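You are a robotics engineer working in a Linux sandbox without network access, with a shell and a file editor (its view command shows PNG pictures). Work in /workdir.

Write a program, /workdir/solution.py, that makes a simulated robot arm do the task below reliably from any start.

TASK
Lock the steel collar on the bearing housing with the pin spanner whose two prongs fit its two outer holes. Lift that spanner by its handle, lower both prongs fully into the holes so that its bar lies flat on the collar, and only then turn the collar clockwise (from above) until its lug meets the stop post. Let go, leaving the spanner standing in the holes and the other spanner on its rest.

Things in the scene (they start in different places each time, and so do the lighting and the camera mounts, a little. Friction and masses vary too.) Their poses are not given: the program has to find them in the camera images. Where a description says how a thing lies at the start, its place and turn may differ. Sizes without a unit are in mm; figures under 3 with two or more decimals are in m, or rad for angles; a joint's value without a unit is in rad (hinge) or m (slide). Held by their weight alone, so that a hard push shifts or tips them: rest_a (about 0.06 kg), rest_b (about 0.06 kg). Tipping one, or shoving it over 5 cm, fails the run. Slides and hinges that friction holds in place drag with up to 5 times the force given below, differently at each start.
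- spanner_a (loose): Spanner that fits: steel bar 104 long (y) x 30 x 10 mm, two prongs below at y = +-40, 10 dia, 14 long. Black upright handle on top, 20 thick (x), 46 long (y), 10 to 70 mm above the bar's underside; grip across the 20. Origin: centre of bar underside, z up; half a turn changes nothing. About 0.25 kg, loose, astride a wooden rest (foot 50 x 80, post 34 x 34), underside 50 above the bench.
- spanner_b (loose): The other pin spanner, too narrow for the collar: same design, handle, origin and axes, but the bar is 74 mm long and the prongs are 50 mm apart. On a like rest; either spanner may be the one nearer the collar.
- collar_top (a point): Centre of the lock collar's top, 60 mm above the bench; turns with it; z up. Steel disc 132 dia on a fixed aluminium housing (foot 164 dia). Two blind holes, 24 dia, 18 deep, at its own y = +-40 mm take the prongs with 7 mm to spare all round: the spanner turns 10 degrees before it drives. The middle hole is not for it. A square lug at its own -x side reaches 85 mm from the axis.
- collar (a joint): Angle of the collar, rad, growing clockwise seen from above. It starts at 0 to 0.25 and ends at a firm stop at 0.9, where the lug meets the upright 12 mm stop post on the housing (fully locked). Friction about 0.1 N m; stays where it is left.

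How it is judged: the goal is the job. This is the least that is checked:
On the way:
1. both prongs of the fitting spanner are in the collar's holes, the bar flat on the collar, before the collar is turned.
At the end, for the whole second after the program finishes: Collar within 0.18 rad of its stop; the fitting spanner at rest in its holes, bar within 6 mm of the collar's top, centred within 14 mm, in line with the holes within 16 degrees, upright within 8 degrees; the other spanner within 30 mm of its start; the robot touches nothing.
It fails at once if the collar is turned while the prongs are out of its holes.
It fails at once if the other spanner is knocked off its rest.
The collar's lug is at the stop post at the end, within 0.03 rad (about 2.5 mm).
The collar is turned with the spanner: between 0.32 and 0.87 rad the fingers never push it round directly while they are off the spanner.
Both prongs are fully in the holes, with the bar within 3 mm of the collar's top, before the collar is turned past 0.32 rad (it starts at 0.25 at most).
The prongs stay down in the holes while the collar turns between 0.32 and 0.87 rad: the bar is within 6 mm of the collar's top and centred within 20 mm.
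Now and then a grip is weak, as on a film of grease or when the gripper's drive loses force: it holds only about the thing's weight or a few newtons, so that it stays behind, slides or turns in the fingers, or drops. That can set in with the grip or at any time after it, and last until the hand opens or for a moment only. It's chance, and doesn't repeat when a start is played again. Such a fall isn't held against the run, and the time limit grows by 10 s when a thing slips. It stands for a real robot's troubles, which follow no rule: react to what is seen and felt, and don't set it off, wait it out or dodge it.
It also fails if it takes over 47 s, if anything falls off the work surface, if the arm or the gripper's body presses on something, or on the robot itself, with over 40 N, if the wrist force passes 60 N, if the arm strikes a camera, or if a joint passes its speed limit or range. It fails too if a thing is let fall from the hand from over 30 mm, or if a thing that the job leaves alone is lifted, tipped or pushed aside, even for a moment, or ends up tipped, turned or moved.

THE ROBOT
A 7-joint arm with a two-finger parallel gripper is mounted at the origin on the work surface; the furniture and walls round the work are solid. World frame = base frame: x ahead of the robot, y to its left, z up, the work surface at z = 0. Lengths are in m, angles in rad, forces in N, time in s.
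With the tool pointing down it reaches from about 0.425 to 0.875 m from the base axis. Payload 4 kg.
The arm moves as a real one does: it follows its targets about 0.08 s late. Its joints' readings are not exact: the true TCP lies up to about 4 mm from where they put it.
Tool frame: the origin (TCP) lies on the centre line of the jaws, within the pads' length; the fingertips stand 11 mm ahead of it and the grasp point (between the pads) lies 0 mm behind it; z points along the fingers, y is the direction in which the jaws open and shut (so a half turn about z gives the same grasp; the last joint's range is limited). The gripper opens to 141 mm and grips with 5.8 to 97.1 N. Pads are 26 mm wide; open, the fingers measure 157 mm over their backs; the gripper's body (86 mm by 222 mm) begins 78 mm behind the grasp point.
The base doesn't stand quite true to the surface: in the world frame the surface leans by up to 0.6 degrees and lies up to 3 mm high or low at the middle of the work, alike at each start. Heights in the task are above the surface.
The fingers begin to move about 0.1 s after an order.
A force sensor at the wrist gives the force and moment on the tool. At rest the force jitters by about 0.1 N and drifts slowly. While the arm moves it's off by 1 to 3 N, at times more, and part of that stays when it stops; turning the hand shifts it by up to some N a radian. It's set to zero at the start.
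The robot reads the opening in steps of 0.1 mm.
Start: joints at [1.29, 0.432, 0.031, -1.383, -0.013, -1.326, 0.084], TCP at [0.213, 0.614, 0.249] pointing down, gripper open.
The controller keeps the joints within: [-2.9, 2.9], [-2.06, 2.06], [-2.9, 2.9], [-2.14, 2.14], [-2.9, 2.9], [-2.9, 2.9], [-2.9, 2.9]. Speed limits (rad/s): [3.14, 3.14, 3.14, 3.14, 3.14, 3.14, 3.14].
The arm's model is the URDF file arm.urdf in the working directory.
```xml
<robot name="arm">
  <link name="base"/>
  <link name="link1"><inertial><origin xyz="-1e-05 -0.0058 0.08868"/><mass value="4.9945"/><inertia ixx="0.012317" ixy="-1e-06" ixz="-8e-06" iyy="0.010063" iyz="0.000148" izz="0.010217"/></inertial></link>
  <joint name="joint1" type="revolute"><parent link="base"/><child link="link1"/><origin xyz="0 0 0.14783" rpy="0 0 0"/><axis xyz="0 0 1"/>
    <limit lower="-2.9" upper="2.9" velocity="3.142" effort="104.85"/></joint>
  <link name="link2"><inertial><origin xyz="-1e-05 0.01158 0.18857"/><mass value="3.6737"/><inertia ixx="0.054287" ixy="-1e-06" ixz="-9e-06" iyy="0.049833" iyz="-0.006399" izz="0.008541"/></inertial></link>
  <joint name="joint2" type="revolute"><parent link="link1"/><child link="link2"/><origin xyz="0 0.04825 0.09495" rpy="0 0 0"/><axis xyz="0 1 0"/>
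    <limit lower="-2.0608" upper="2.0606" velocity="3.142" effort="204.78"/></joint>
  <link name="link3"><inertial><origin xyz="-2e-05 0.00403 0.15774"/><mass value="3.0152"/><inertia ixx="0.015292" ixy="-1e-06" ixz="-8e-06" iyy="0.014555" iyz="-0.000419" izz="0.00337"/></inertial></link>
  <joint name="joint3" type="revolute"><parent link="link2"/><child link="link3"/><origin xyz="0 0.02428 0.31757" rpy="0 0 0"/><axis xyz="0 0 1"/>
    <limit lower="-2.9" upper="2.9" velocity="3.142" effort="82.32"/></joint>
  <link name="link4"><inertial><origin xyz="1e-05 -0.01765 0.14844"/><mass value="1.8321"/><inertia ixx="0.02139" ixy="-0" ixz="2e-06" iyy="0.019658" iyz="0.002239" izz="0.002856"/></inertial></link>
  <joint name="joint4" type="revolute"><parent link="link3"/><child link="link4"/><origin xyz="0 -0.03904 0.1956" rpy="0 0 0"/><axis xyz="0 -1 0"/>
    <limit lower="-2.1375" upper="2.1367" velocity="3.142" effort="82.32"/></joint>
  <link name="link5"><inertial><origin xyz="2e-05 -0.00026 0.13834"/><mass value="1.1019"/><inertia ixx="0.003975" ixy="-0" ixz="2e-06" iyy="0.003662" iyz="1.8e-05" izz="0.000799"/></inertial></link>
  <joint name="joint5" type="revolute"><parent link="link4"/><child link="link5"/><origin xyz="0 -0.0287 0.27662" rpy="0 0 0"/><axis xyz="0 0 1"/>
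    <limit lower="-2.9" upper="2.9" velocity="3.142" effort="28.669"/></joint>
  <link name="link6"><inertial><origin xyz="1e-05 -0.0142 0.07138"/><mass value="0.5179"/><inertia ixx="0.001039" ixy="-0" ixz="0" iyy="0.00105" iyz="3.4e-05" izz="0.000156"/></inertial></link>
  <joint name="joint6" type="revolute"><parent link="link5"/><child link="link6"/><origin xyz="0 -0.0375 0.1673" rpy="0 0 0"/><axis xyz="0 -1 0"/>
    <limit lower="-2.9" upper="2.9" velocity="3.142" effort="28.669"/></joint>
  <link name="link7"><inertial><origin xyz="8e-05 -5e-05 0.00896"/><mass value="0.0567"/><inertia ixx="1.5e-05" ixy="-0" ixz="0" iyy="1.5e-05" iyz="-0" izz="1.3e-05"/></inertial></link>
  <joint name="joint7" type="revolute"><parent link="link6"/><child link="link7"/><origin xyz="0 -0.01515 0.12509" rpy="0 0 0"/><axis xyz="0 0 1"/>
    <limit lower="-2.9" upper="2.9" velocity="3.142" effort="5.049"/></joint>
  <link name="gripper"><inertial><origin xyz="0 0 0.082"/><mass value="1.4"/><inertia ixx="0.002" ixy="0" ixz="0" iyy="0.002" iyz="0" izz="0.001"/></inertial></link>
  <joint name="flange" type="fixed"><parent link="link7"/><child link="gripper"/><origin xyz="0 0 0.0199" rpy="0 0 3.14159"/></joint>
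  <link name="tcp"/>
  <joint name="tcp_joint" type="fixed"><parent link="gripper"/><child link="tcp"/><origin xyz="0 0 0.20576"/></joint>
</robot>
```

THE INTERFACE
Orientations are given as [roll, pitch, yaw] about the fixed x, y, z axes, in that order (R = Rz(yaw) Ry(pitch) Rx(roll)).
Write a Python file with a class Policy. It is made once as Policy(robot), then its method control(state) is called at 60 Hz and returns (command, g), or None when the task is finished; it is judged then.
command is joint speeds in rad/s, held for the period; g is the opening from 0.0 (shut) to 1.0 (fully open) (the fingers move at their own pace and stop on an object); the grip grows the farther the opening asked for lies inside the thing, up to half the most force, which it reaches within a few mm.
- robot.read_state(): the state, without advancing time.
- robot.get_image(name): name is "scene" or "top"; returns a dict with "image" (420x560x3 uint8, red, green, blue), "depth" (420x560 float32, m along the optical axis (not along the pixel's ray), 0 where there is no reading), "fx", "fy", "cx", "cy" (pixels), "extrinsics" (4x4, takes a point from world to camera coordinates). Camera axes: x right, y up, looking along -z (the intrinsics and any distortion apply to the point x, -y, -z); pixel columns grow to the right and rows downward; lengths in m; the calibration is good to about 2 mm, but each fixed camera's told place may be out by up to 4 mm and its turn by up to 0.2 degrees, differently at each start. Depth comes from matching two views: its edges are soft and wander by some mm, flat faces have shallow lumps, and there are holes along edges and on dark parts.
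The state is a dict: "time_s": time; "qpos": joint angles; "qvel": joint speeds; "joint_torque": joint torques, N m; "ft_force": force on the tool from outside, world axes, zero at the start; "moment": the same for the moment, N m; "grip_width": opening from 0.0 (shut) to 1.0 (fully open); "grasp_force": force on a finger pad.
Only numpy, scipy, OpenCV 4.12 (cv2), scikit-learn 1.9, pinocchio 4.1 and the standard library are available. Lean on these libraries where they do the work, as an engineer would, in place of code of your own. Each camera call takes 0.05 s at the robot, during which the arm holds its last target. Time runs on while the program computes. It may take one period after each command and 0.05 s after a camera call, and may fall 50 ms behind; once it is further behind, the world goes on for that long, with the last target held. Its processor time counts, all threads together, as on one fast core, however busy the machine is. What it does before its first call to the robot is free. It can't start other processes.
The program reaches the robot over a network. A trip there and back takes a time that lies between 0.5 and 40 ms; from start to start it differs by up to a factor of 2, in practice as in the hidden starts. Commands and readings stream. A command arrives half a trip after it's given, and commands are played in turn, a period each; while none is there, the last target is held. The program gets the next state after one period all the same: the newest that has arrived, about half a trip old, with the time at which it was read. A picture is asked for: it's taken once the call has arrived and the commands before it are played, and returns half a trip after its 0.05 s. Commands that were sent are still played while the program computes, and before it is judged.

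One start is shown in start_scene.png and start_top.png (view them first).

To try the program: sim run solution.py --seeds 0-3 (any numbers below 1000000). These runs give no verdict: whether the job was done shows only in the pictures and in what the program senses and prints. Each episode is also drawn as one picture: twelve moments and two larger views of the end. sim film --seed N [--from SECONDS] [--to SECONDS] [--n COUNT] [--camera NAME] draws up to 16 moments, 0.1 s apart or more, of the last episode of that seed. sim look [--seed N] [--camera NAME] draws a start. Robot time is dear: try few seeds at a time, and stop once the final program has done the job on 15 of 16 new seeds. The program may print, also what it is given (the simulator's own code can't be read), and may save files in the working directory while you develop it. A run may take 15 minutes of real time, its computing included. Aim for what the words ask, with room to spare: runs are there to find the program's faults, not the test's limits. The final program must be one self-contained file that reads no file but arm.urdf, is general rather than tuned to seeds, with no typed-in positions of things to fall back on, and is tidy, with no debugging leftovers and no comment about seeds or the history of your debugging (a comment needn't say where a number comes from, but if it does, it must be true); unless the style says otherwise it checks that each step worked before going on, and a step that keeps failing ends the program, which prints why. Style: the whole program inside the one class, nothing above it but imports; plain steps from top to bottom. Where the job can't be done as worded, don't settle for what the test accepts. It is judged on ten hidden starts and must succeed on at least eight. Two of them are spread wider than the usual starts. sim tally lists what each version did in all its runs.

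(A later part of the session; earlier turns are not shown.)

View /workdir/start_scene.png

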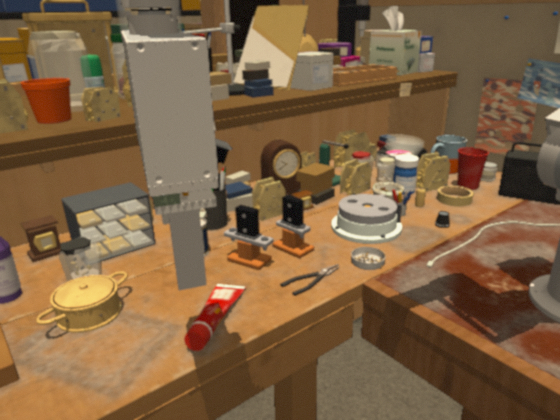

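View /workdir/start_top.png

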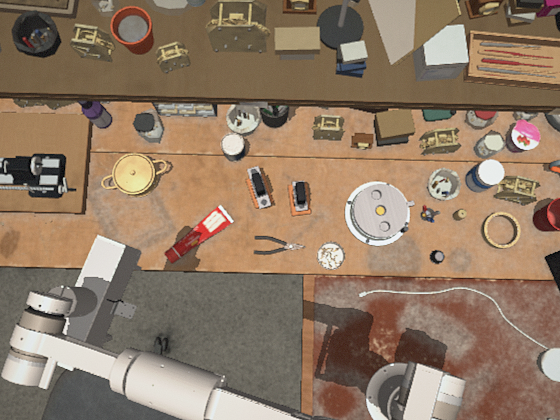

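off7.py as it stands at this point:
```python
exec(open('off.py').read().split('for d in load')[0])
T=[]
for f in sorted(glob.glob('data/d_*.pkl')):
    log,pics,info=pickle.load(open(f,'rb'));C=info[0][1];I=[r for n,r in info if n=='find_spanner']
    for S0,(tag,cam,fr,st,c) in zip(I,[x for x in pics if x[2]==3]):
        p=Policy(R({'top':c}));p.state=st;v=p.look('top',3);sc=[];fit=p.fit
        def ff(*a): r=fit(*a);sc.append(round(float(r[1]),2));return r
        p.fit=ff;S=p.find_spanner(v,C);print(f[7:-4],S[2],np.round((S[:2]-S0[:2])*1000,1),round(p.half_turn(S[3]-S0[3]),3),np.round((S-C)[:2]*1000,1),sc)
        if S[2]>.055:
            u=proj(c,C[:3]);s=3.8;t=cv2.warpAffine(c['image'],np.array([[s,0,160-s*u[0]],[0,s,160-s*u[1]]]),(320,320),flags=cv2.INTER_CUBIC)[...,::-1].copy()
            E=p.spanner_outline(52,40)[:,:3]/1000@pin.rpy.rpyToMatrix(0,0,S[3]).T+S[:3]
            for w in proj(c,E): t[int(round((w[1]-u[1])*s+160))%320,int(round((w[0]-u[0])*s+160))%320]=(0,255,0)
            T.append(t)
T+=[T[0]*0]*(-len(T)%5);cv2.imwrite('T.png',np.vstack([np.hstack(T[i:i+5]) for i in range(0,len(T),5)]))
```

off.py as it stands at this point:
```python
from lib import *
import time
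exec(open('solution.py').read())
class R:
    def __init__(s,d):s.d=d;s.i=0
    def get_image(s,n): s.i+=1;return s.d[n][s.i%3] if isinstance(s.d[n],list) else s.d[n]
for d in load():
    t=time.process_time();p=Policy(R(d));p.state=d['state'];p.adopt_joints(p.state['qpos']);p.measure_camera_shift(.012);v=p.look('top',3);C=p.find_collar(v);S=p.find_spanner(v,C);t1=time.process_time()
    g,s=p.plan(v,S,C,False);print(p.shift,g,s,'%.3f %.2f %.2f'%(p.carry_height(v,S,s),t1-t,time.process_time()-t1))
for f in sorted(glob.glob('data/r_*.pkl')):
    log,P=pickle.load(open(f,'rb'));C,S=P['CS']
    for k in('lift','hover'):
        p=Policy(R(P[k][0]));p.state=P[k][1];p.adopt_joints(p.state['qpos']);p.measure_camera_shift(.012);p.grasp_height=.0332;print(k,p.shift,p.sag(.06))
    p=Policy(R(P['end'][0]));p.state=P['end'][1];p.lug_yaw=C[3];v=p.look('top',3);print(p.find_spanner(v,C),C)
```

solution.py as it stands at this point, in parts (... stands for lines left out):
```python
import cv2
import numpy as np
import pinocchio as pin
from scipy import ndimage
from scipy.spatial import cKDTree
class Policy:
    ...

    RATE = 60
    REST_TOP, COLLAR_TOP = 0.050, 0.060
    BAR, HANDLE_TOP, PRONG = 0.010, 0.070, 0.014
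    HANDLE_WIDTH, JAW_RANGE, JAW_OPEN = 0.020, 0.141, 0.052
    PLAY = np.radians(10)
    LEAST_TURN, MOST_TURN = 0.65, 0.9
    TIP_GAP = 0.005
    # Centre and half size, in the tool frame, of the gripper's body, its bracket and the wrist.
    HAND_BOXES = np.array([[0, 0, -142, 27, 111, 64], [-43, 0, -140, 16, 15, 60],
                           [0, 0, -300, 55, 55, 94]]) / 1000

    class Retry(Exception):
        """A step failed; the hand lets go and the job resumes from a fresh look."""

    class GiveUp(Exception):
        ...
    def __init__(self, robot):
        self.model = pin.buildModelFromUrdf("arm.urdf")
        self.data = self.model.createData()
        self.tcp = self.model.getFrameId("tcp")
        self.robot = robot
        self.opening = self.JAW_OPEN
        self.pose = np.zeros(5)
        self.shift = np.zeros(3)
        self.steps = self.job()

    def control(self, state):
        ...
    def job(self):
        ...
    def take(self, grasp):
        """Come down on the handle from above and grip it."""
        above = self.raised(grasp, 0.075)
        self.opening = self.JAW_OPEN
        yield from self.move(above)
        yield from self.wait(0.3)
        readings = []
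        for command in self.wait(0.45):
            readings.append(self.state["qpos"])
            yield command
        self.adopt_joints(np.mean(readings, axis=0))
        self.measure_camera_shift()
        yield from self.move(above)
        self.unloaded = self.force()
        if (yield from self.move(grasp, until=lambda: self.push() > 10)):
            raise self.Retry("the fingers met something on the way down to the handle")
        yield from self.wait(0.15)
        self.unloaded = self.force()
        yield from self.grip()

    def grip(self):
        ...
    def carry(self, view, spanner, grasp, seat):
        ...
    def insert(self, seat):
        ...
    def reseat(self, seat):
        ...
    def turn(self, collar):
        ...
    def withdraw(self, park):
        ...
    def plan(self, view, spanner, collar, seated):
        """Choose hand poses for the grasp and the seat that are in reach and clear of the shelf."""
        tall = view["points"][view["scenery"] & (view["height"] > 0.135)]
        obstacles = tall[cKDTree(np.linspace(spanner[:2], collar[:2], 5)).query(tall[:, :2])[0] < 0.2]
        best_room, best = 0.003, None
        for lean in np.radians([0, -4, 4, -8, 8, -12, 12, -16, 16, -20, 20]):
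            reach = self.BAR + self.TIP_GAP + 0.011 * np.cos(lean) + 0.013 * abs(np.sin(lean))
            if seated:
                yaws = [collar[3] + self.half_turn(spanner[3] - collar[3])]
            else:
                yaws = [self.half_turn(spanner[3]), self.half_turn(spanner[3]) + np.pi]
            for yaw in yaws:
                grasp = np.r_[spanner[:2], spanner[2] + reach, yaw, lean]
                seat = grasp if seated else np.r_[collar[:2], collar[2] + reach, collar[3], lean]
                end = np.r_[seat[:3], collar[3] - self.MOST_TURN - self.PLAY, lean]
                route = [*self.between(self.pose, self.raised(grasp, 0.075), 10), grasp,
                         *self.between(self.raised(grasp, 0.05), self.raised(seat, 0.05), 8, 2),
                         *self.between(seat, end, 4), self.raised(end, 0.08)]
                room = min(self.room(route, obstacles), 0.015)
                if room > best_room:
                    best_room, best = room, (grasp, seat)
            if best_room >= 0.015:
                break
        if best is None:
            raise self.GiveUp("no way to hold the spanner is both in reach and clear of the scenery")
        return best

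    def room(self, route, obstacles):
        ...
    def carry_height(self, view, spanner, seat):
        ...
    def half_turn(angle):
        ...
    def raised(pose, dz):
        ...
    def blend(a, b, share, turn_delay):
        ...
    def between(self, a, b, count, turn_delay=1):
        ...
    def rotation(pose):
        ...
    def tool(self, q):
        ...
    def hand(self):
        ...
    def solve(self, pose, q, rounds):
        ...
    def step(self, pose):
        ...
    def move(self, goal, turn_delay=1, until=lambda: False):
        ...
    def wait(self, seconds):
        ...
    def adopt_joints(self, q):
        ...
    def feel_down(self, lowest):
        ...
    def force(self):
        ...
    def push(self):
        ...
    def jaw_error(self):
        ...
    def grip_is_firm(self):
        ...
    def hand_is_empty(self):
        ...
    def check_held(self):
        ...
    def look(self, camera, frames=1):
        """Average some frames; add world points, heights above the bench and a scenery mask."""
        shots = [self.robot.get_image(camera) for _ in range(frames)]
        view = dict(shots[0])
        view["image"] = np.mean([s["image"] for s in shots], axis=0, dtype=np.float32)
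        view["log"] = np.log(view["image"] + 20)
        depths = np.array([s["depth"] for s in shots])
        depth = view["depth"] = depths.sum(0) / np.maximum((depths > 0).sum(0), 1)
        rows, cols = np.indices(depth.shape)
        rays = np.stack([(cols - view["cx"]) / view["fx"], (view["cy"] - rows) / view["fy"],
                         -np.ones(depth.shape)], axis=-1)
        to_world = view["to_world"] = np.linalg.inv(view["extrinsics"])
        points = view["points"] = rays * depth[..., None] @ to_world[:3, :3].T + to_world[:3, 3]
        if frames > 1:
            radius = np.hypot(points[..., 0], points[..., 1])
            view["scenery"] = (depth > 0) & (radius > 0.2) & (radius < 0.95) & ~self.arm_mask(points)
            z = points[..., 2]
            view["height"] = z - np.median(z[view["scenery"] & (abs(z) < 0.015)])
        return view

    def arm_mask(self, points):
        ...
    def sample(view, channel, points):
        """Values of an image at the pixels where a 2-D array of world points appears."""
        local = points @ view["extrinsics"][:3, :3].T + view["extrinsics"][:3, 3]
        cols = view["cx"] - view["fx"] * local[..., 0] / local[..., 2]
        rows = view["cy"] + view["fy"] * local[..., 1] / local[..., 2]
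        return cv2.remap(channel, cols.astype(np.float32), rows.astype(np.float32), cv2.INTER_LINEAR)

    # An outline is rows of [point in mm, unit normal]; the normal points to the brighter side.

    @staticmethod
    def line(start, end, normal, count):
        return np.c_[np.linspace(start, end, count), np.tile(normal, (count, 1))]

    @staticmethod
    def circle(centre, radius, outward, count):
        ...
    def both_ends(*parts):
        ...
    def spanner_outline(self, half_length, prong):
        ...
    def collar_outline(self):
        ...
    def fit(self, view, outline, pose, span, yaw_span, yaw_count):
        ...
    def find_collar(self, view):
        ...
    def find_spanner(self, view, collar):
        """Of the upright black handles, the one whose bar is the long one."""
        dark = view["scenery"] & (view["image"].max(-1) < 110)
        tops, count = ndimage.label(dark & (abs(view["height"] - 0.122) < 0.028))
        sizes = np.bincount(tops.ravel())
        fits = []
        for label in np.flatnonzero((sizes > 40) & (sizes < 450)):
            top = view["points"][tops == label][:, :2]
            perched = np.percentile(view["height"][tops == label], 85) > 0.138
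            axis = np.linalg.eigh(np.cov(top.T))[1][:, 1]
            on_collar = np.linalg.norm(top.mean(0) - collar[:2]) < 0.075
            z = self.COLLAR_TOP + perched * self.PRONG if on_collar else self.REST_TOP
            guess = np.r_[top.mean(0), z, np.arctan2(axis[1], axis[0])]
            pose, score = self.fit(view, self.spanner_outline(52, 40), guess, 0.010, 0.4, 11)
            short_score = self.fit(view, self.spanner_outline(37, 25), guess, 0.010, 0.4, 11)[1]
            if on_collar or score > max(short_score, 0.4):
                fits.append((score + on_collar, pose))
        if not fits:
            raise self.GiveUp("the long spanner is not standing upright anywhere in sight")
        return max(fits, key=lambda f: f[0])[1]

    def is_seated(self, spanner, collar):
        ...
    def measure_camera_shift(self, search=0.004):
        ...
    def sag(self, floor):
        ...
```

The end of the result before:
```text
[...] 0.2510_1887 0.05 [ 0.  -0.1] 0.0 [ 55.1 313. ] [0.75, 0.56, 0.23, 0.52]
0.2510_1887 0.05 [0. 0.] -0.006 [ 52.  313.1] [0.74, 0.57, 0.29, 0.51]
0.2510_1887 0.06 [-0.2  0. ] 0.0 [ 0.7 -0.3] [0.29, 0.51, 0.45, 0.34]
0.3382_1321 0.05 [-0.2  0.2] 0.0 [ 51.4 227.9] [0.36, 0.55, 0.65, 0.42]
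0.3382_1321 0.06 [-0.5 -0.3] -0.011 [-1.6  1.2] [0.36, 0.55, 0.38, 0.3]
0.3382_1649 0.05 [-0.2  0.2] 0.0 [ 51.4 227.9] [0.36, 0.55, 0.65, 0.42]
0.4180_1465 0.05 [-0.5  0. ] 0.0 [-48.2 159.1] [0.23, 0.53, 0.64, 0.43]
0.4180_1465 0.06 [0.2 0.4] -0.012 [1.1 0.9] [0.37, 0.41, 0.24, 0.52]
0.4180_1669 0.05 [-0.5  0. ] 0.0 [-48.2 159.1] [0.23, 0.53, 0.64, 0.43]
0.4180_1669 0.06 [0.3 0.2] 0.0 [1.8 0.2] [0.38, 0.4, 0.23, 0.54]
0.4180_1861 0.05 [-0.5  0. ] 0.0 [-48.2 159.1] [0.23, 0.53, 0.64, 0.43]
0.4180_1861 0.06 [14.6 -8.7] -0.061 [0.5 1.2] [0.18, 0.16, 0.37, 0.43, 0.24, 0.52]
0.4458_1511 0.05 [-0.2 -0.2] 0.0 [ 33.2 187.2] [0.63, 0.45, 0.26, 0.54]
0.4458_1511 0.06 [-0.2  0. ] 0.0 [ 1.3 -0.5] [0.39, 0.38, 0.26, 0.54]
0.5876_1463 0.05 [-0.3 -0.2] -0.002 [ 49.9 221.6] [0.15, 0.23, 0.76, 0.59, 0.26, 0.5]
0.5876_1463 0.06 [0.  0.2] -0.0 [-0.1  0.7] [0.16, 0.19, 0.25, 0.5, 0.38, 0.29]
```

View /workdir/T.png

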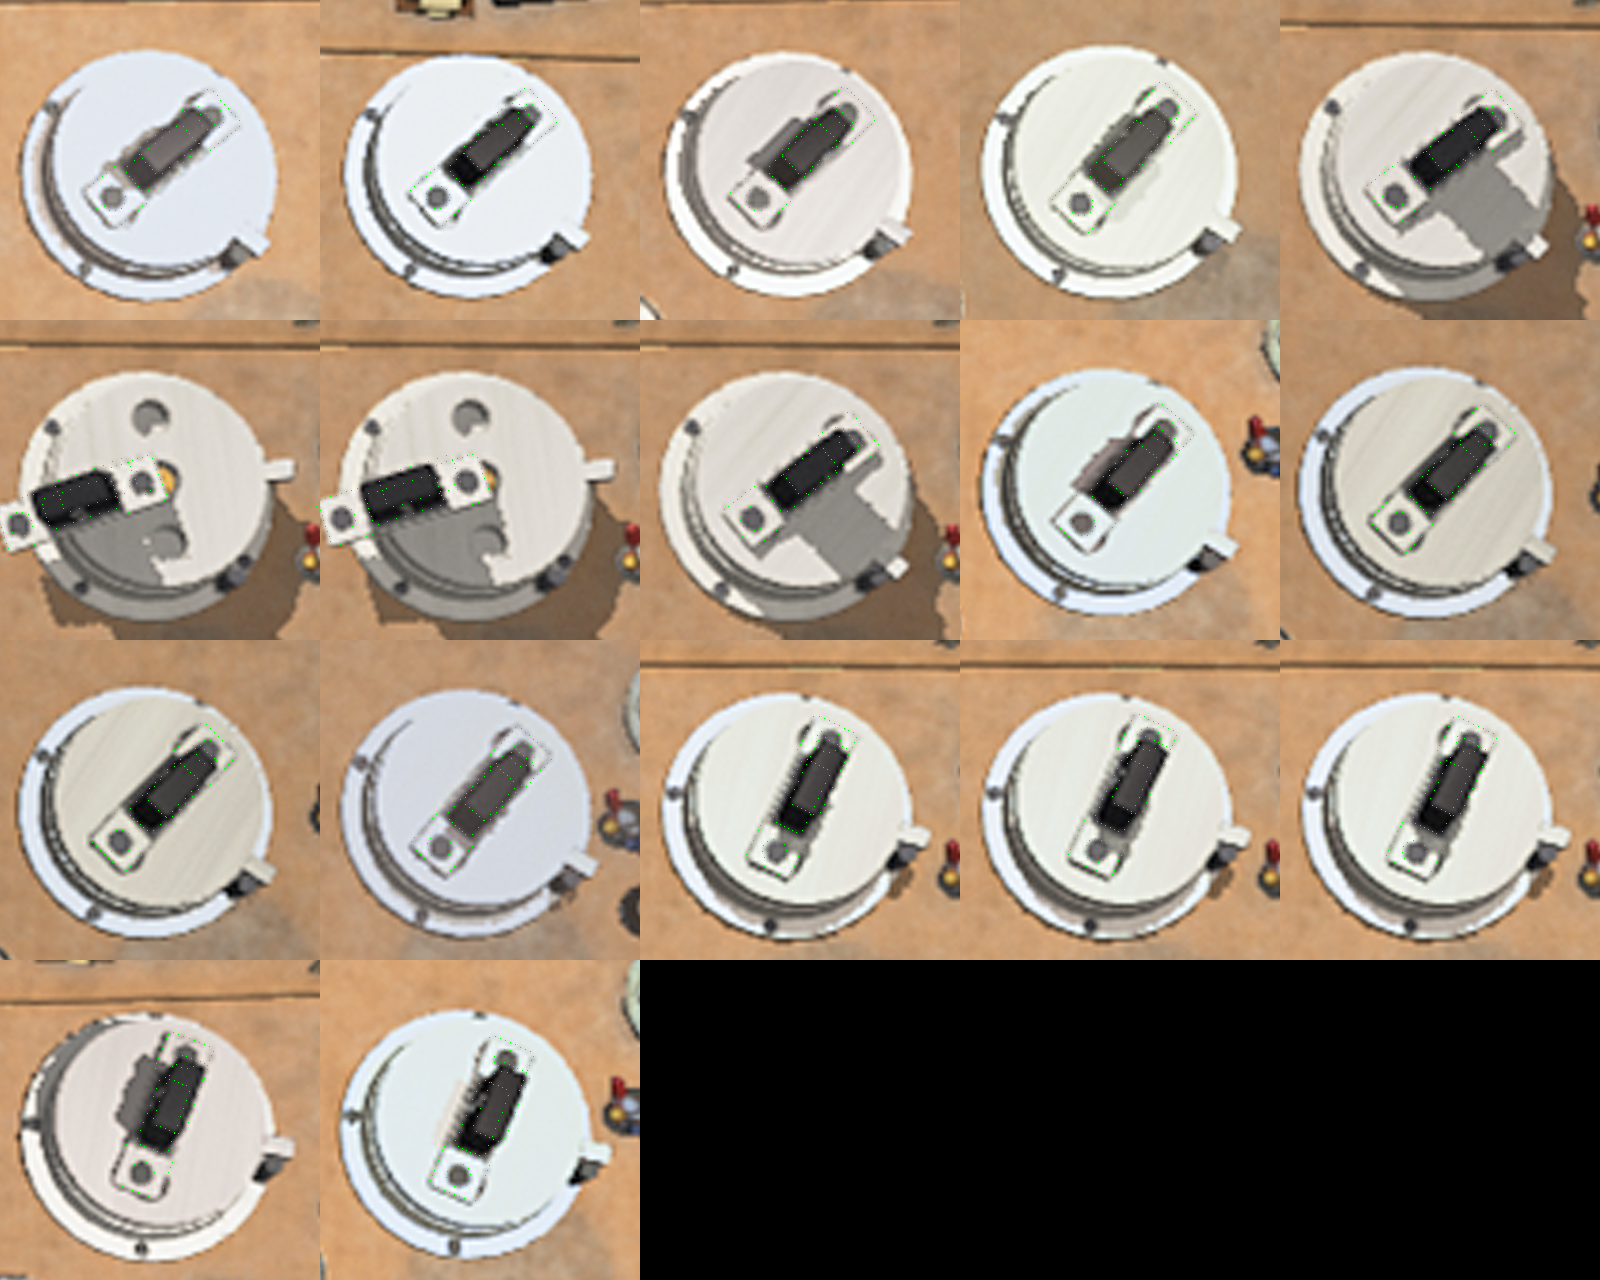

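```bash
cd /workdir; python3 - <<'E'
s=open('solution.py').read()
def rep(a,b):
    global s
    assert s.count(a)==1,a
    s=s.replace(a,b)
rep('.max(-1) < 110','.max(-1) < 160')
rep("if on_collar or score > max(short_score, 0.4):","if score > (0.25 if on_collar else max(short_score, 0.4)):")
rep('''        self.opening = self.JAW_OPEN
        self.pose = np.zeros(5)
        self.shift = np.zeros(3)
''','''        self.state = None
        self.q = None                   # running joint target
        self.pose = np.zeros(5)         # running hand target
        self.opening = self.JAW_OPEN    # opening asked of the jaws, m
        self.shift = np.zeros(3)        # hand as the top camera sees it, less hand by the joints
        self.unloaded = np.zeros(3)     # wrist force with the hand empty
        self.grasp_height = 0.0         # TCP above the bar's underside
''')
rep("    TIP_GAP = 0.005\n","    TIP_GAP = 0.005     # left between the fingertips and the bar\n")
rep('''        """Choose hand poses for the grasp and the seat that are in reach and clear of the shelf."""
''','''        """Hand poses for the grasp and the seat: the least lean that is in reach and clear."""
''')
rep('''        """Average some frames; add world points, heights above the bench and a scenery mask."""''',
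'''        """Average some frames into world points; with several, also map the scenery's heights."""''')
rep('''    # An outline is rows of [point in mm, unit normal]; the normal points to the brighter side.''','''    # An outline is rows of [point in mm, unit normal]. For fit(), normals point to the brighter side.''')
open('solution.py','w').write(s)
E
python3 off7.py | awk '{print $1,$2,$3,$4,$5,$6}' | head -50 | column -c 200; python3 off.py | head -8; cat solution.py
```

```text
[0.0055 0.002  0.    ] [ 0.5012  0.385   0.076  -0.7103  0.    ] [0.4427 0.1449 0.086  0.0731 0.    ] 0.159 0.20 0.06
[ 0.0025 -0.0015  0.    ] [ 0.4753  0.3456  0.076  -0.5809  0.    ] [0.4864 0.1007 0.086  0.2586 0.    ] 0.157 0.23 0.07
[0.0003 0.0045 0.    ] [ 0.4946  0.302   0.076  -0.4886  0.    ] [0.4511 0.0378 0.086  0.6494 0.    ] 0.162 0.20 0.07
[0.0063 0.0015 0.    ] [0.5382 0.3292 0.076  0.2907 0.    ] [0.4555 0.067  0.086  0.1188 0.    ] 0.159 0.18 0.08
[0.0025 0.0003 0.    ] [0.5467 0.3168 0.0792 2.4155 0.2793] [0.4189 0.0358 0.0892 0.2461 0.2793] 0.103 0.22 0.48
[-0.0003  0.0015  0.    ] [ 0.4992  0.2989  0.076  -0.1652  0.    ] [ 0.4992  0.1382  0.086  -0.0179  0.    ] 0.105 0.18 0.08
[0.0015 0.0003 0.    ] [ 0.5045  0.2567  0.076  -0.2983  0.    ] [0.453  0.0289 0.086  0.3367 0.    ] 0.103 0.25 0.07
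[0.0017 0.0007 0.    ] [0.5057 0.3649 0.076  0.2842 0.    ] [0.4507 0.0517 0.086  0.2504 0.    ] 0.161 0.25 0.08
import cv2
import numpy as np
import pinocchio as pin
from scipy import ndimage
from scipy.spatial import cKDTree


class Policy:
    """Locks the collar with the pin spanner that fits it.

    The job is the generator job(): every yield is one control period.
    A thing's pose is [x, y, z, yaw], its x axis along the bar or the line of the holes.
    A hand pose is [x, y, z, yaw, lean], where lean is a turn about the jaws' axis.
    Both are in the world as the top camera sees it.
    """

    RATE = 60
    REST_TOP, COLLAR_TOP = 0.050, 0.060
    BAR, HANDLE_TOP, PRONG = 0.010, 0.070, 0.014
    HANDLE_WIDTH, JAW_RANGE, JAW_OPEN = 0.020, 0.141, 0.052
    PLAY = np.radians(10)
    LEAST_TURN, MOST_TURN = 0.65, 0.9
    TIP_GAP = 0.005     # left between the fingertips and the bar
    # Centre and half size, in the tool frame, of the gripper's body, its bracket and the wrist.
    HAND_BOXES = np.array([[0, 0, -142, 27, 111, 64], [-43, 0, -140, 16, 15, 60],
                           [0, 0, -300, 55, 55, 94]]) / 1000

    class Retry(Exception):
        """A step failed; the hand lets go and the job resumes from a fresh look."""

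    class GiveUp(Exception):
        """The job cannot go on."""

    def __init__(self, robot):
        self.model = pin.buildModelFromUrdf("arm.urdf")
        self.data = self.model.createData()
        self.tcp = self.model.getFrameId("tcp")
        self.robot = robot
        self.state = None
        self.q = None                   # running joint target
        self.pose = np.zeros(5)         # running hand target
        self.opening = self.JAW_OPEN    # opening asked of the jaws, m
        self.shift = np.zeros(3)        # hand as the top camera sees it, less hand by the joints
        self.unloaded = np.zeros(3)     # wrist force with the hand empty
        self.grasp_height = 0.0         # TCP above the bar's underside
        self.steps = self.job()

    def control(self, state):
        self.state = state
        try:
            return next(self.steps, None)
        except self.GiveUp as reason:
            print("Giving up:", reason)
            return None

    # ---------------------------------------------------------------- the job

    def job(self):
        self.adopt_joints(self.state["qpos"])
        self.measure_camera_shift(0.012)
        park = self.pose.copy()
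        view = self.look("top", 3)
        collar = self.find_collar(view)
        spanner = self.find_spanner(view, collar)

        seated = False
        for _ in range(4):
            stop_felt = False
            grasp, seat = self.plan(view, spanner, collar, seated)
            try:
                yield from self.take(grasp)
                if not seated:
                    yield from self.carry(view, spanner, grasp, seat)
                    yield from self.insert(seat)
                    seated = True
                yield from self.turn(collar)
                stop_felt = True
            except self.Retry as reason:
                print("Trying again:", reason)
            yield from self.withdraw(park)

            view = self.look("top", 3)
            spanner = self.find_spanner(view, collar)
            if seated and not self.is_seated(spanner, collar):
                raise self.GiveUp("the spanner was put in the holes but is not seen standing in them")
            seated = self.is_seated(spanner, collar)
            turned = self.half_turn(collar[3] - spanner[3] - self.PLAY)
            if stop_felt and turned > self.LEAST_TURN - 0.15:
                print(f"Locked: the collar turned about {turned:.2f} rad to its stop.")
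                return
        raise self.GiveUp("the collar is not locked after four tries")

    def take(self, grasp):
        """Come down on the handle from above and grip it."""
        above = self.raised(grasp, 0.075)
        self.opening = self.JAW_OPEN
        yield from self.move(above)
        yield from self.wait(0.3)
        readings = []
        for command in self.wait(0.45):
            readings.append(self.state["qpos"])
            yield command
        self.adopt_joints(np.mean(readings, axis=0))
        self.measure_camera_shift()
        yield from self.move(above)
        self.unloaded = self.force()
        if (yield from self.move(grasp, until=lambda: self.push() > 10)):
            raise self.Retry("the fingers met something on the way down to the handle")
        yield from self.wait(0.15)
        self.unloaded = self.force()
        yield from self.grip()

    def grip(self):
        """Close on the handle, gently until the pads touch, and check the hold."""
        for _ in range(3):
            self.opening = min(self.opening, self.HANDLE_WIDTH + 0.014)
            yield from self.wait(0.15)
            while self.opening > self.HANDLE_WIDTH - 0.010:
                self.opening -= 0.06 / self.RATE
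                yield from self.step(self.pose)
            yield from self.wait(0.25)
            if self.grip_is_firm():
                return
            self.opening = self.HANDLE_WIDTH + 0.010
            yield from self.wait(0.35)
        raise self.Retry("no firm grip on the handle")

    def carry(self, view, spanner, grasp, seat):
        """Lift the spanner, check that it came along, and bring it over the collar."""
        self.grasp_height = self.hand().translation[2] - spanner[2]
        height = self.carry_height(view, spanner, seat) + self.grasp_height
        weak = yield from self.move(self.raised(grasp, height - grasp[2]),
                                    until=lambda: not self.grip_is_firm())
        yield from self.wait(0.1)
        self.check_held()
        sag = self.sag(spanner[2])
        if weak or 0.015 < sag < np.inf:
            yield from self.move(self.raised(grasp, min(sag + 0.010, self.pose[2] - grasp[2])))
            yield from self.feel_down(grasp[2] - 0.002)
            raise self.Retry("the grip was weak, so the spanner was put back")
        yield from self.move(self.raised(seat, height - seat[2]), turn_delay=2,
                             until=self.hand_is_empty)
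        yield from self.wait(0.3)
        self.check_held()
        self.measure_camera_shift()

    def insert(self, seat):
        """Lower the prongs into the holes until the bar is felt to lie on the collar."""
        slow_from = min(self.PRONG + self.sag(self.COLLAR_TOP) + 0.008, self.pose[2] - seat[2])
        ring = 0.006 * np.exp(1j * np.pi / 3 * np.array([0, 3, 1, 4, 2, 5]))
        for offset in [0j, *ring]:
            spot = seat + [offset.real, offset.imag, 0, 0, 0]
            yield from self.move(self.raised(spot, slow_from),
                                 until=lambda: self.hand_is_empty() or self.push() > 5)
            yield from self.wait(0.15)
            self.check_held()
            touched = yield from self.feel_down(seat[2] - 0.008)
            self.check_held()
            if not touched:
                raise self.GiveUp("the spanner does not reach the collar")
            excess = self.hand().translation[2] - self.grasp_height - self.COLLAR_TOP
            missed_again = offset != 0 and abs(excess - self.PRONG) < 0.003
            if abs(excess) < 0.002 or (not missed_again and (yield from self.reseat(seat))):
                return
            slow_from = self.PRONG + 0.006
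            yield from self.move(self.raised(self.pose, seat[2] + slow_from - self.pose[2]))
        raise self.GiveUp("the prongs do not go into the holes")

    def reseat(self, seat):
        """Contact came at an odd height: the prongs missed, or the handle has slid.

        With the jaws just loose the spanner settles, and the fingertips, which
        still overhang the bar, feel how high it lies. True if it is on the collar.
        """
        self.opening = self.HANDLE_WIDTH + 0.003
        yield from self.wait(0.35)
        yield from self.feel_down(seat[2] - self.TIP_GAP - 0.008)
        excess = self.hand().translation[2] + self.TIP_GAP - seat[2]
        yield from self.move(self.raised(self.pose, self.TIP_GAP + 0.001))
        yield from self.wait(0.2)
        yield from self.grip()
        return excess < 0.005

    def turn(self, collar):
        """Turn clockwise until the stop is felt, yielding to side loads."""
        last_yaw = collar[3] - self.MOST_TURN - self.PLAY - 0.15
        slow_yaw = collar[3] - self.LEAST_TURN - self.PLAY + 0.1
        for _ in range(4):
            if self.push() < 2:
                yield from self.feel_down(self.pose[2] - 0.005)
            start, speed = self.pose, 0.0
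            free_torque = self.state["moment"][2]
            while self.grip_is_firm() and self.state["moment"][2] - free_torque < 0.95:
                if self.pose[3] < last_yaw:
                    raise self.Retry("no stop was felt")
                speed += 0.15 * ((0.45 if self.pose[3] > slow_yaw else 0.15) - speed)
                load = self.force() - self.unloaded - [0, 0, 2]
                load -= np.clip(load, -1, 1)
                pose = self.pose + np.r_[load * [0.0007, 0.0007, 0.0003], -speed, 0] / self.RATE
                pose[:3] = start[:3] + np.clip(pose[:3] - start[:3], [-0.01, -0.01, -0.002],
                                               [0.01, 0.01, 0.002])
                yield from self.step(pose)
            yield from self.wait(0.25)
            at_stop = self.grip_is_firm() and self.state["moment"][2] - free_torque > 0.75

            # Unwind only while the prongs still push, so that the collar is not dragged back.
            for _ in range(self.RATE):
                if self.state["moment"][2] - free_torque < 0.7 and self.jaw_error() < 0.001:
                    break
                yield from self.step(self.pose + [0, 0, 0, 0.07 / self.RATE, 0])
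            if at_stop:
                return
            print("The handle gave way in the fingers; gripping it afresh.")
            self.opening = self.HANDLE_WIDTH + 0.014
            yield from self.wait(0.35)
            yield from self.grip()
        raise self.Retry("the grip keeps giving way")

    def withdraw(self, park):
        """Let go, rise clear and leave the top camera's view free."""
        self.opening = self.JAW_OPEN
        yield from self.wait(0.5)
        yield from self.move(self.raised(self.pose, max(0.17 - self.pose[2], 0)))
        yield from self.move(park, turn_delay=2)
        yield from self.wait(0.1)

    # --------------------------------------------------------------- planning

    def plan(self, view, spanner, collar, seated):
        """Hand poses for the grasp and the seat: the least lean that is in reach and clear."""
        tall = view["points"][view["scenery"] & (view["height"] > 0.135)]
        obstacles = tall[cKDTree(np.linspace(spanner[:2], collar[:2], 5)).query(tall[:, :2])[0] < 0.2]
        best_room, best = 0.003, None
        for lean in np.radians([0, -4, 4, -8, 8, -12, 12, -16, 16, -20, 20]):
            reach = self.BAR + self.TIP_GAP + 0.011 * np.cos(lean) + 0.013 * abs(np.sin(lean))
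            if seated:
                yaws = [collar[3] + self.half_turn(spanner[3] - collar[3])]
            else:
                yaws = [self.half_turn(spanner[3]), self.half_turn(spanner[3]) + np.pi]
            for yaw in yaws:
                grasp = np.r_[spanner[:2], spanner[2] + reach, yaw, lean]
                seat = grasp if seated else np.r_[collar[:2], collar[2] + reach, collar[3], lean]
                end = np.r_[seat[:3], collar[3] - self.MOST_TURN - self.PLAY, lean]
                route = [*self.between(self.pose, self.raised(grasp, 0.075), 10), grasp,
                         *self.between(self.raised(grasp, 0.05), self.raised(seat, 0.05), 8, 2),
                         *self.between(seat, end, 4), self.raised(end, 0.08)]
                room = min(self.room(route, obstacles), 0.015)
                if room > best_room:
                    best_room, best = room, (grasp, seat)
            if best_room >= 0.015:
                break
        if best is None:
            raise self.GiveUp("no way to hold the spanner is both in reach and clear of the scenery")
        return best

    def room(self, route, obstacles):
        """Least distance from the hand to the obstacles along a route; 0 if out of reach."""
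        q, least = self.q, np.inf
        for pose in route:
            q, error = self.solve(pose, q, 6)
            if error > 1e-3 or np.any(abs(q) > self.model.upperPositionLimit - 0.02):
                return 0.0
            local = (obstacles - pose[:3]) @ self.rotation(pose)
            for box in self.HAND_BOXES:
                gaps = np.linalg.norm(np.maximum(abs(local - box[:3]) - box[3:], 0), axis=1)
                least = min(least, np.partition(np.r_[gaps, np.ones(5)], 4)[4])
        return least

    def carry_height(self, view, spanner, seat):
        """Height of the bar's underside at which the prongs clear everything on the way."""
        points, height = view["points"][view["scenery"]], view["height"][view["scenery"]]
        way = np.linspace(spanner[:2], seat[:2], 20)
        below = ((cKDTree(way).query(points[:, :2], distance_upper_bound=0.075)[0] < 0.075)
                 & (np.linalg.norm(points[:, :2] - spanner[:2], axis=1) > 0.045) & (height < 0.16))
        return max(np.sort(height[below])[-10], self.COLLAR_TOP) + self.PRONG + 0.025

    @staticmethod
    def half_turn(angle):
        return (angle + np.pi / 2) % np.pi - np.pi / 2

    @staticmethod
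    def raised(pose, dz):
        return pose + [0, 0, dz, 0, 0]

    @staticmethod
    def blend(a, b, share, turn_delay):
        return a + (b - a) * share ** np.array([1, 1, 1, turn_delay, 1])

    def between(self, a, b, count, turn_delay=1):
        return [self.blend(a, b, share, turn_delay) for share in np.linspace(0, 1, count)]

    # ----------------------------------------------------------------- motion

    @staticmethod
    def rotation(pose):
        return pin.rpy.rpyToMatrix(np.pi, pose[4], pose[3])

    def tool(self, q):
        pin.framesForwardKinematics(self.model, self.data, q)
        return self.data.oMf[self.tcp].copy()

    def hand(self):
        return self.tool(self.state["qpos"])

    def solve(self, pose, q, rounds):
        """Inverse kinematics with joint 3 held still; returns the joints and the last error."""
        for _ in range(rounds):
            now = self.tool(q)
            error = np.r_[pose[:3] - self.shift - now.translation,
                          pin.log3(self.rotation(pose) @ now.rotation.T)]
            jacobian = pin.computeFrameJacobian(self.model, self.data, q, self.tcp,
                                                pin.LOCAL_WORLD_ALIGNED)
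            jacobian[:, 2] = 0
            q = q + np.linalg.lstsq(jacobian, error, rcond=None)[0]
        return q, np.linalg.norm(error)

    def step(self, pose):
        if np.linalg.norm(self.force()) > 40:
            raise self.GiveUp("the hand is pressing hard on something")
        limit = self.model.upperPositionLimit - 0.005
        goal = np.clip(self.solve(pose, self.q, 2)[0], -limit, limit)
        speed = np.clip((goal - self.q) * self.RATE, -2.4, 2.4)
        self.q, self.pose = self.q + speed / self.RATE, pose
        yield speed, self.opening / self.JAW_RANGE

    def move(self, goal, turn_delay=1, until=lambda: False):
        """Minimum-jerk move; True if `until` cut it short."""
        start = self.pose
        distance, angle = np.linalg.norm((goal - start)[:3]), abs(goal - start)[3:].max()
        duration = max(0.3 + 2.5 * distance ** 0.5, 1.15 * angle * turn_delay ** 0.5)
        for u in np.linspace(0, 1, int(duration * self.RATE) + 1)[1:]:
            if until():
                return True
            share = u ** 3 * (10 - 15 * u + 6 * u * u)
            yield from self.step(self.blend(start, goal, share, turn_delay))
        return False

    def wait(self, seconds):
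        for _ in range(int(seconds * self.RATE)):
            yield from self.step(self.pose)

    def adopt_joints(self, q):
        """Make the running target agree with the joint angles at which the arm rests."""
        hand = self.tool(q)
        _, lean, yaw = pin.rpy.matrixToRpy(hand.rotation)
        yaw += 2 * np.pi * np.round((self.pose[3] - yaw) / (2 * np.pi))
        self.q = np.array(q)
        self.pose = np.r_[hand.translation + self.shift, yaw, lean]

    def feel_down(self, lowest):
        """Sink slowly until something bears the hand; False if nothing does."""
        while self.pose[2] > lowest:
            if self.push() > 3.5:
                yield from self.wait(0.2)
                if self.push() > 3:
                    return True
            yield from self.step(self.raised(self.pose, -0.012 / self.RATE))
        return False

    # ------------------------------------------------------------------ touch

    def force(self):
        return self.state["ft_force"]

    def push(self):
        """Upward force on the hand, over what the empty hand reads."""
        return self.force()[2] - self.unloaded[2]

    def jaw_error(self):
        return self.state["grip_width"] * self.JAW_RANGE - self.HANDLE_WIDTH

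    def grip_is_firm(self):
        return abs(self.jaw_error()) < 0.002 and self.state["grasp_force"] > 42

    def hand_is_empty(self):
        return self.jaw_error() < -0.005

    def check_held(self):
        if self.hand_is_empty():
            raise self.Retry("the spanner slipped out of the fingers")

    # ------------------------------------------------------------------ sight

    def look(self, camera, frames=1):
        """Average some frames into world points; with several, also map the scenery's heights."""
        shots = [self.robot.get_image(camera) for _ in range(frames)]
        view = dict(shots[0])
        view["image"] = np.mean([s["image"] for s in shots], axis=0, dtype=np.float32)
        view["log"] = np.log(view["image"] + 20)
        depths = np.array([s["depth"] for s in shots])
        depth = view["depth"] = depths.sum(0) / np.maximum((depths > 0).sum(0), 1)
        rows, cols = np.indices(depth.shape)
        rays = np.stack([(cols - view["cx"]) / view["fx"], (view["cy"] - rows) / view["fy"],
                         -np.ones(depth.shape)], axis=-1)
        to_world = view["to_world"] = np.linalg.inv(view["extrinsics"])
        points = view["points"] = rays * depth[..., None] @ to_world[:3, :3].T + to_world[:3, 3]
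        if frames > 1:
            radius = np.hypot(points[..., 0], points[..., 1])
            view["scenery"] = (depth > 0) & (radius > 0.2) & (radius < 0.95) & ~self.arm_mask(points)
            z = points[..., 2]
            view["height"] = z - np.median(z[view["scenery"] & (abs(z) < 0.015)])
        return view

    def arm_mask(self, points):
        """Pixels that show the arm itself, with the soft edges round it."""
        tip = self.hand().translation
        joints = np.array([frame.translation for frame in self.data.oMi] + [tip])
        bones = np.linspace(joints[:-1], joints[1:], 6).reshape(-1, 3)
        high = points[..., 2] > 0.2
        mask = np.zeros(high.shape, np.uint8)
        mask[high] = cKDTree(bones).query(points[high], distance_upper_bound=0.14)[0] < 0.14
        return cv2.dilate(mask, np.ones((15, 15))) > 0

    @staticmethod
    def sample(view, channel, points):
        """Values of an image at the pixels where a 2-D array of world points appears."""
        local = points @ view["extrinsics"][:3, :3].T + view["extrinsics"][:3, 3]
        cols = view["cx"] - view["fx"] * local[..., 0] / local[..., 2]
        rows = view["cy"] + view["fy"] * local[..., 1] / local[..., 2]
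        return cv2.remap(channel, cols.astype(np.float32), rows.astype(np.float32), cv2.INTER_LINEAR)

    # An outline is rows of [point in mm, unit normal]. For fit(), normals point to the brighter side.

    @staticmethod
    def line(start, end, normal, count):
        return np.c_[np.linspace(start, end, count), np.tile(normal, (count, 1))]

    @staticmethod
    def circle(centre, radius, outward, count):
        angles = np.linspace(0, 2 * np.pi, count, endpoint=False)
        normals = np.c_[np.cos(angles), np.sin(angles), np.zeros(count)]
        return np.c_[centre + radius * normals, outward * normals]

    @staticmethod
    def both_ends(*parts):
        half = np.vstack(parts)
        return np.vstack([half, half * [-1, -1, 1, -1, -1, 1]])

    def spanner_outline(self, half_length, prong):
        return self.both_ends(
            self.line([half_length, -12, 10], [half_length, 12, 10], [-1, 0, 0], 8),
            self.line([26, 15, 10], [half_length - 2, 15, 10], [0, -1, 0], 8),
            self.line([26, -15, 10], [half_length - 2, -15, 10], [0, 1, 0], 8),
            self.circle([prong, 0, 10], 7.5, 1, 12),
            *(self.line([-20, 10, z], [20, 10, z], [0, 1, 0], 8) for z in (10, 70)),
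            *(self.line([23, -7, z], [23, 7, z], [1, 0, 0], 6) for z in (10, 70)))

    def collar_outline(self):
        return np.vstack([self.both_ends(self.circle([40, 0, 0], 12, 1, 24)),
                          self.circle([0, 0, 0], 12, 1, 16),
                          self.circle([0, 0, 0], 66, -1, 40),
                          self.line([-5, -85, 0], [5, -85, 0], [0, 1, 0], 4),
                          self.line([6, -70, 0], [6, -83, 0], [-1, 0, 0], 5),
                          self.line([-6, -70, 0], [-6, -83, 0], [1, 0, 0], 5)])

    def fit(self, view, outline, pose, span, yaw_span, yaw_count):
        """Coarse-to-fine search for the pose at which an outline lies on the image's edges."""
        blue = np.ascontiguousarray(view["log"][..., 2])
        x, y, z = np.vstack([outline[:, :3] + s * outline[:, 3:] for s in (1.8, -1.8)]).T / 1000
        for _ in range(4):
            shifts = np.unique(np.linspace(-span, span, 7))
            turns = np.linspace(-yaw_span, yaw_span, yaw_count)
            poses = pose + np.stack(np.meshgrid(shifts, shifts, [0], turns), -1).reshape(-1, 4)
            cos, sin = np.cos(poses[:, 3:]), np.sin(poses[:, 3:])
            points = np.stack([cos * x - sin * y, sin * x + cos * y, 0 * cos + z], -1)
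            bright, dark = np.hsplit(self.sample(view, blue, points + poses[:, None, :3]), 2)
            scores = np.tanh((bright - dark) / 0.4).mean(1)
            pose = poses[scores.argmax()]
            span, yaw_span, yaw_count = span / 2.5, 2.5 * yaw_span / (yaw_count - 1), 7
        return pose, scores.max()

    def find_collar(self, view):
        """Of the broad flat tops at the collar's height, the one whose holes and lug fit best."""
        flat = (view["scenery"] & (abs(view["height"] - 0.055) < 0.02)).astype(np.uint8)
        flat = cv2.morphologyEx(flat, cv2.MORPH_CLOSE, np.ones((3, 3)))
        radius = cv2.distanceTransform(flat, cv2.DIST_L2, 5) * view["depth"] / view["fx"]
        cores, count = ndimage.label(radius > 0.052)
        outline = self.collar_outline()
        fits = []
        for label in range(1, count + 1):
            centre = np.median(view["points"][cores == label], axis=0)
            fits.append(self.fit(view, outline, np.r_[centre[:2], self.COLLAR_TOP, 0], 0.009, np.pi, 61))
        pose, score = max(fits, key=lambda f: f[1], default=(None, 0))
        if score < 0.25:
            raise self.GiveUp("the collar is not in sight")
        pose, _ = self.fit(view, outline, pose, 0.003, 0.06, 7)
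        return np.r_[pose[:3], self.half_turn(pose[3] - 0.4) + 0.4]

    def find_spanner(self, view, collar):
        """Of the upright black handles, the one whose bar is the long one."""
        dark = view["scenery"] & (view["image"].max(-1) < 160)
        tops, count = ndimage.label(dark & (abs(view["height"] - 0.122) < 0.028))
        sizes = np.bincount(tops.ravel())
        fits = []
        for label in np.flatnonzero((sizes > 40) & (sizes < 450)):
            top = view["points"][tops == label][:, :2]
            perched = np.percentile(view["height"][tops == label], 85) > 0.138
            axis = np.linalg.eigh(np.cov(top.T))[1][:, 1]
            on_collar = np.linalg.norm(top.mean(0) - collar[:2]) < 0.075
            z = self.COLLAR_TOP + perched * self.PRONG if on_collar else self.REST_TOP
            guess = np.r_[top.mean(0), z, np.arctan2(axis[1], axis[0])]
            pose, score = self.fit(view, self.spanner_outline(52, 40), guess, 0.010, 0.4, 11)
            short_score = self.fit(view, self.spanner_outline(37, 25), guess, 0.010, 0.4, 11)[1]
            if score > (0.25 if on_collar else max(short_score, 0.4)):
                fits.append((score + on_collar, pose))
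        if not fits:
            raise self.GiveUp("the long spanner is not standing upright anywhere in sight")
        return max(fits, key=lambda f: f[0])[1]

    def is_seated(self, spanner, collar):
        return np.linalg.norm(spanner[:3] - collar[:3]) < 0.011

    def measure_camera_shift(self, search=0.004):
        """With the arm at rest, measure the top camera's offset from the top of the gripper's body."""
        view, hand = self.look("top"), self.hand()
        outline = self.both_ends(self.line([27, -107, -206], [27, 107, -206], [1, 0, 0], 50),
                                 self.line([-24, 111, -206], [24, 111, -206], [0, 1, 0], 25))
        points = outline[:, :3] / 1000 @ hand.rotation.T + hand.translation
        normals = outline[:, 3:] @ hand.rotation.T
        z = view["points"][..., 2].astype(np.float32)
        inside = points + self.shift - (search + 0.008) * normals
        seen = abs(self.sample(view, z, inside[None])[0] - points[:, 2]) < 0.03
        if seen.sum() > 30:
            shift = self.shift
            for span in (search, search / 6):
                steps = np.linspace(-span, span, 17)
                shifts = shift + np.stack(np.meshgrid(steps, steps, [0]), -1).reshape(-1, 1, 3)
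                inner, outer = (self.sample(view, view["log"], (points + s * normals)[seen] + shifts)
                                for s in (-0.0012, 0.0012))
                grey = np.exp(-(np.ptp(inner, axis=-1) / 0.4) ** 2)
                scores = (grey * np.tanh(np.linalg.norm(inner - outer, axis=-1) / 0.7)).mean(1)
                shift = shifts[scores.argmax(), 0]
            if scores.max() > 0.3:
                self.pose = self.pose + np.r_[shift - self.shift, 0, 0]
                self.shift = shift

    def sag(self, floor):
        """How far the bar hangs below where it was gripped, by the scene camera; inf if unseen."""
        view, hand = self.look("scene"), self.hand().translation
        along = np.array([np.cos(self.pose[3]), np.sin(self.pose[3]), 0])
        along *= np.sign(along @ (view["to_world"][:3, 3] - hand))
        points = view["points"].reshape(-1, 3) - hand
        near_end = ((abs(points @ along - 0.045) < 0.014) & (abs(points @ np.cross(along, [0, 0, 1])) < 0.02)
                    & (points[:, 2] < 0.01) & (points[:, 2] > floor + 0.008 - hand[2]))
        if near_end.sum() < 15:
            return np.inf
        return max(self.BAR - self.grasp_height - np.percentile(points[near_end, 2], 70), 0)
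bash: column: command not found
```

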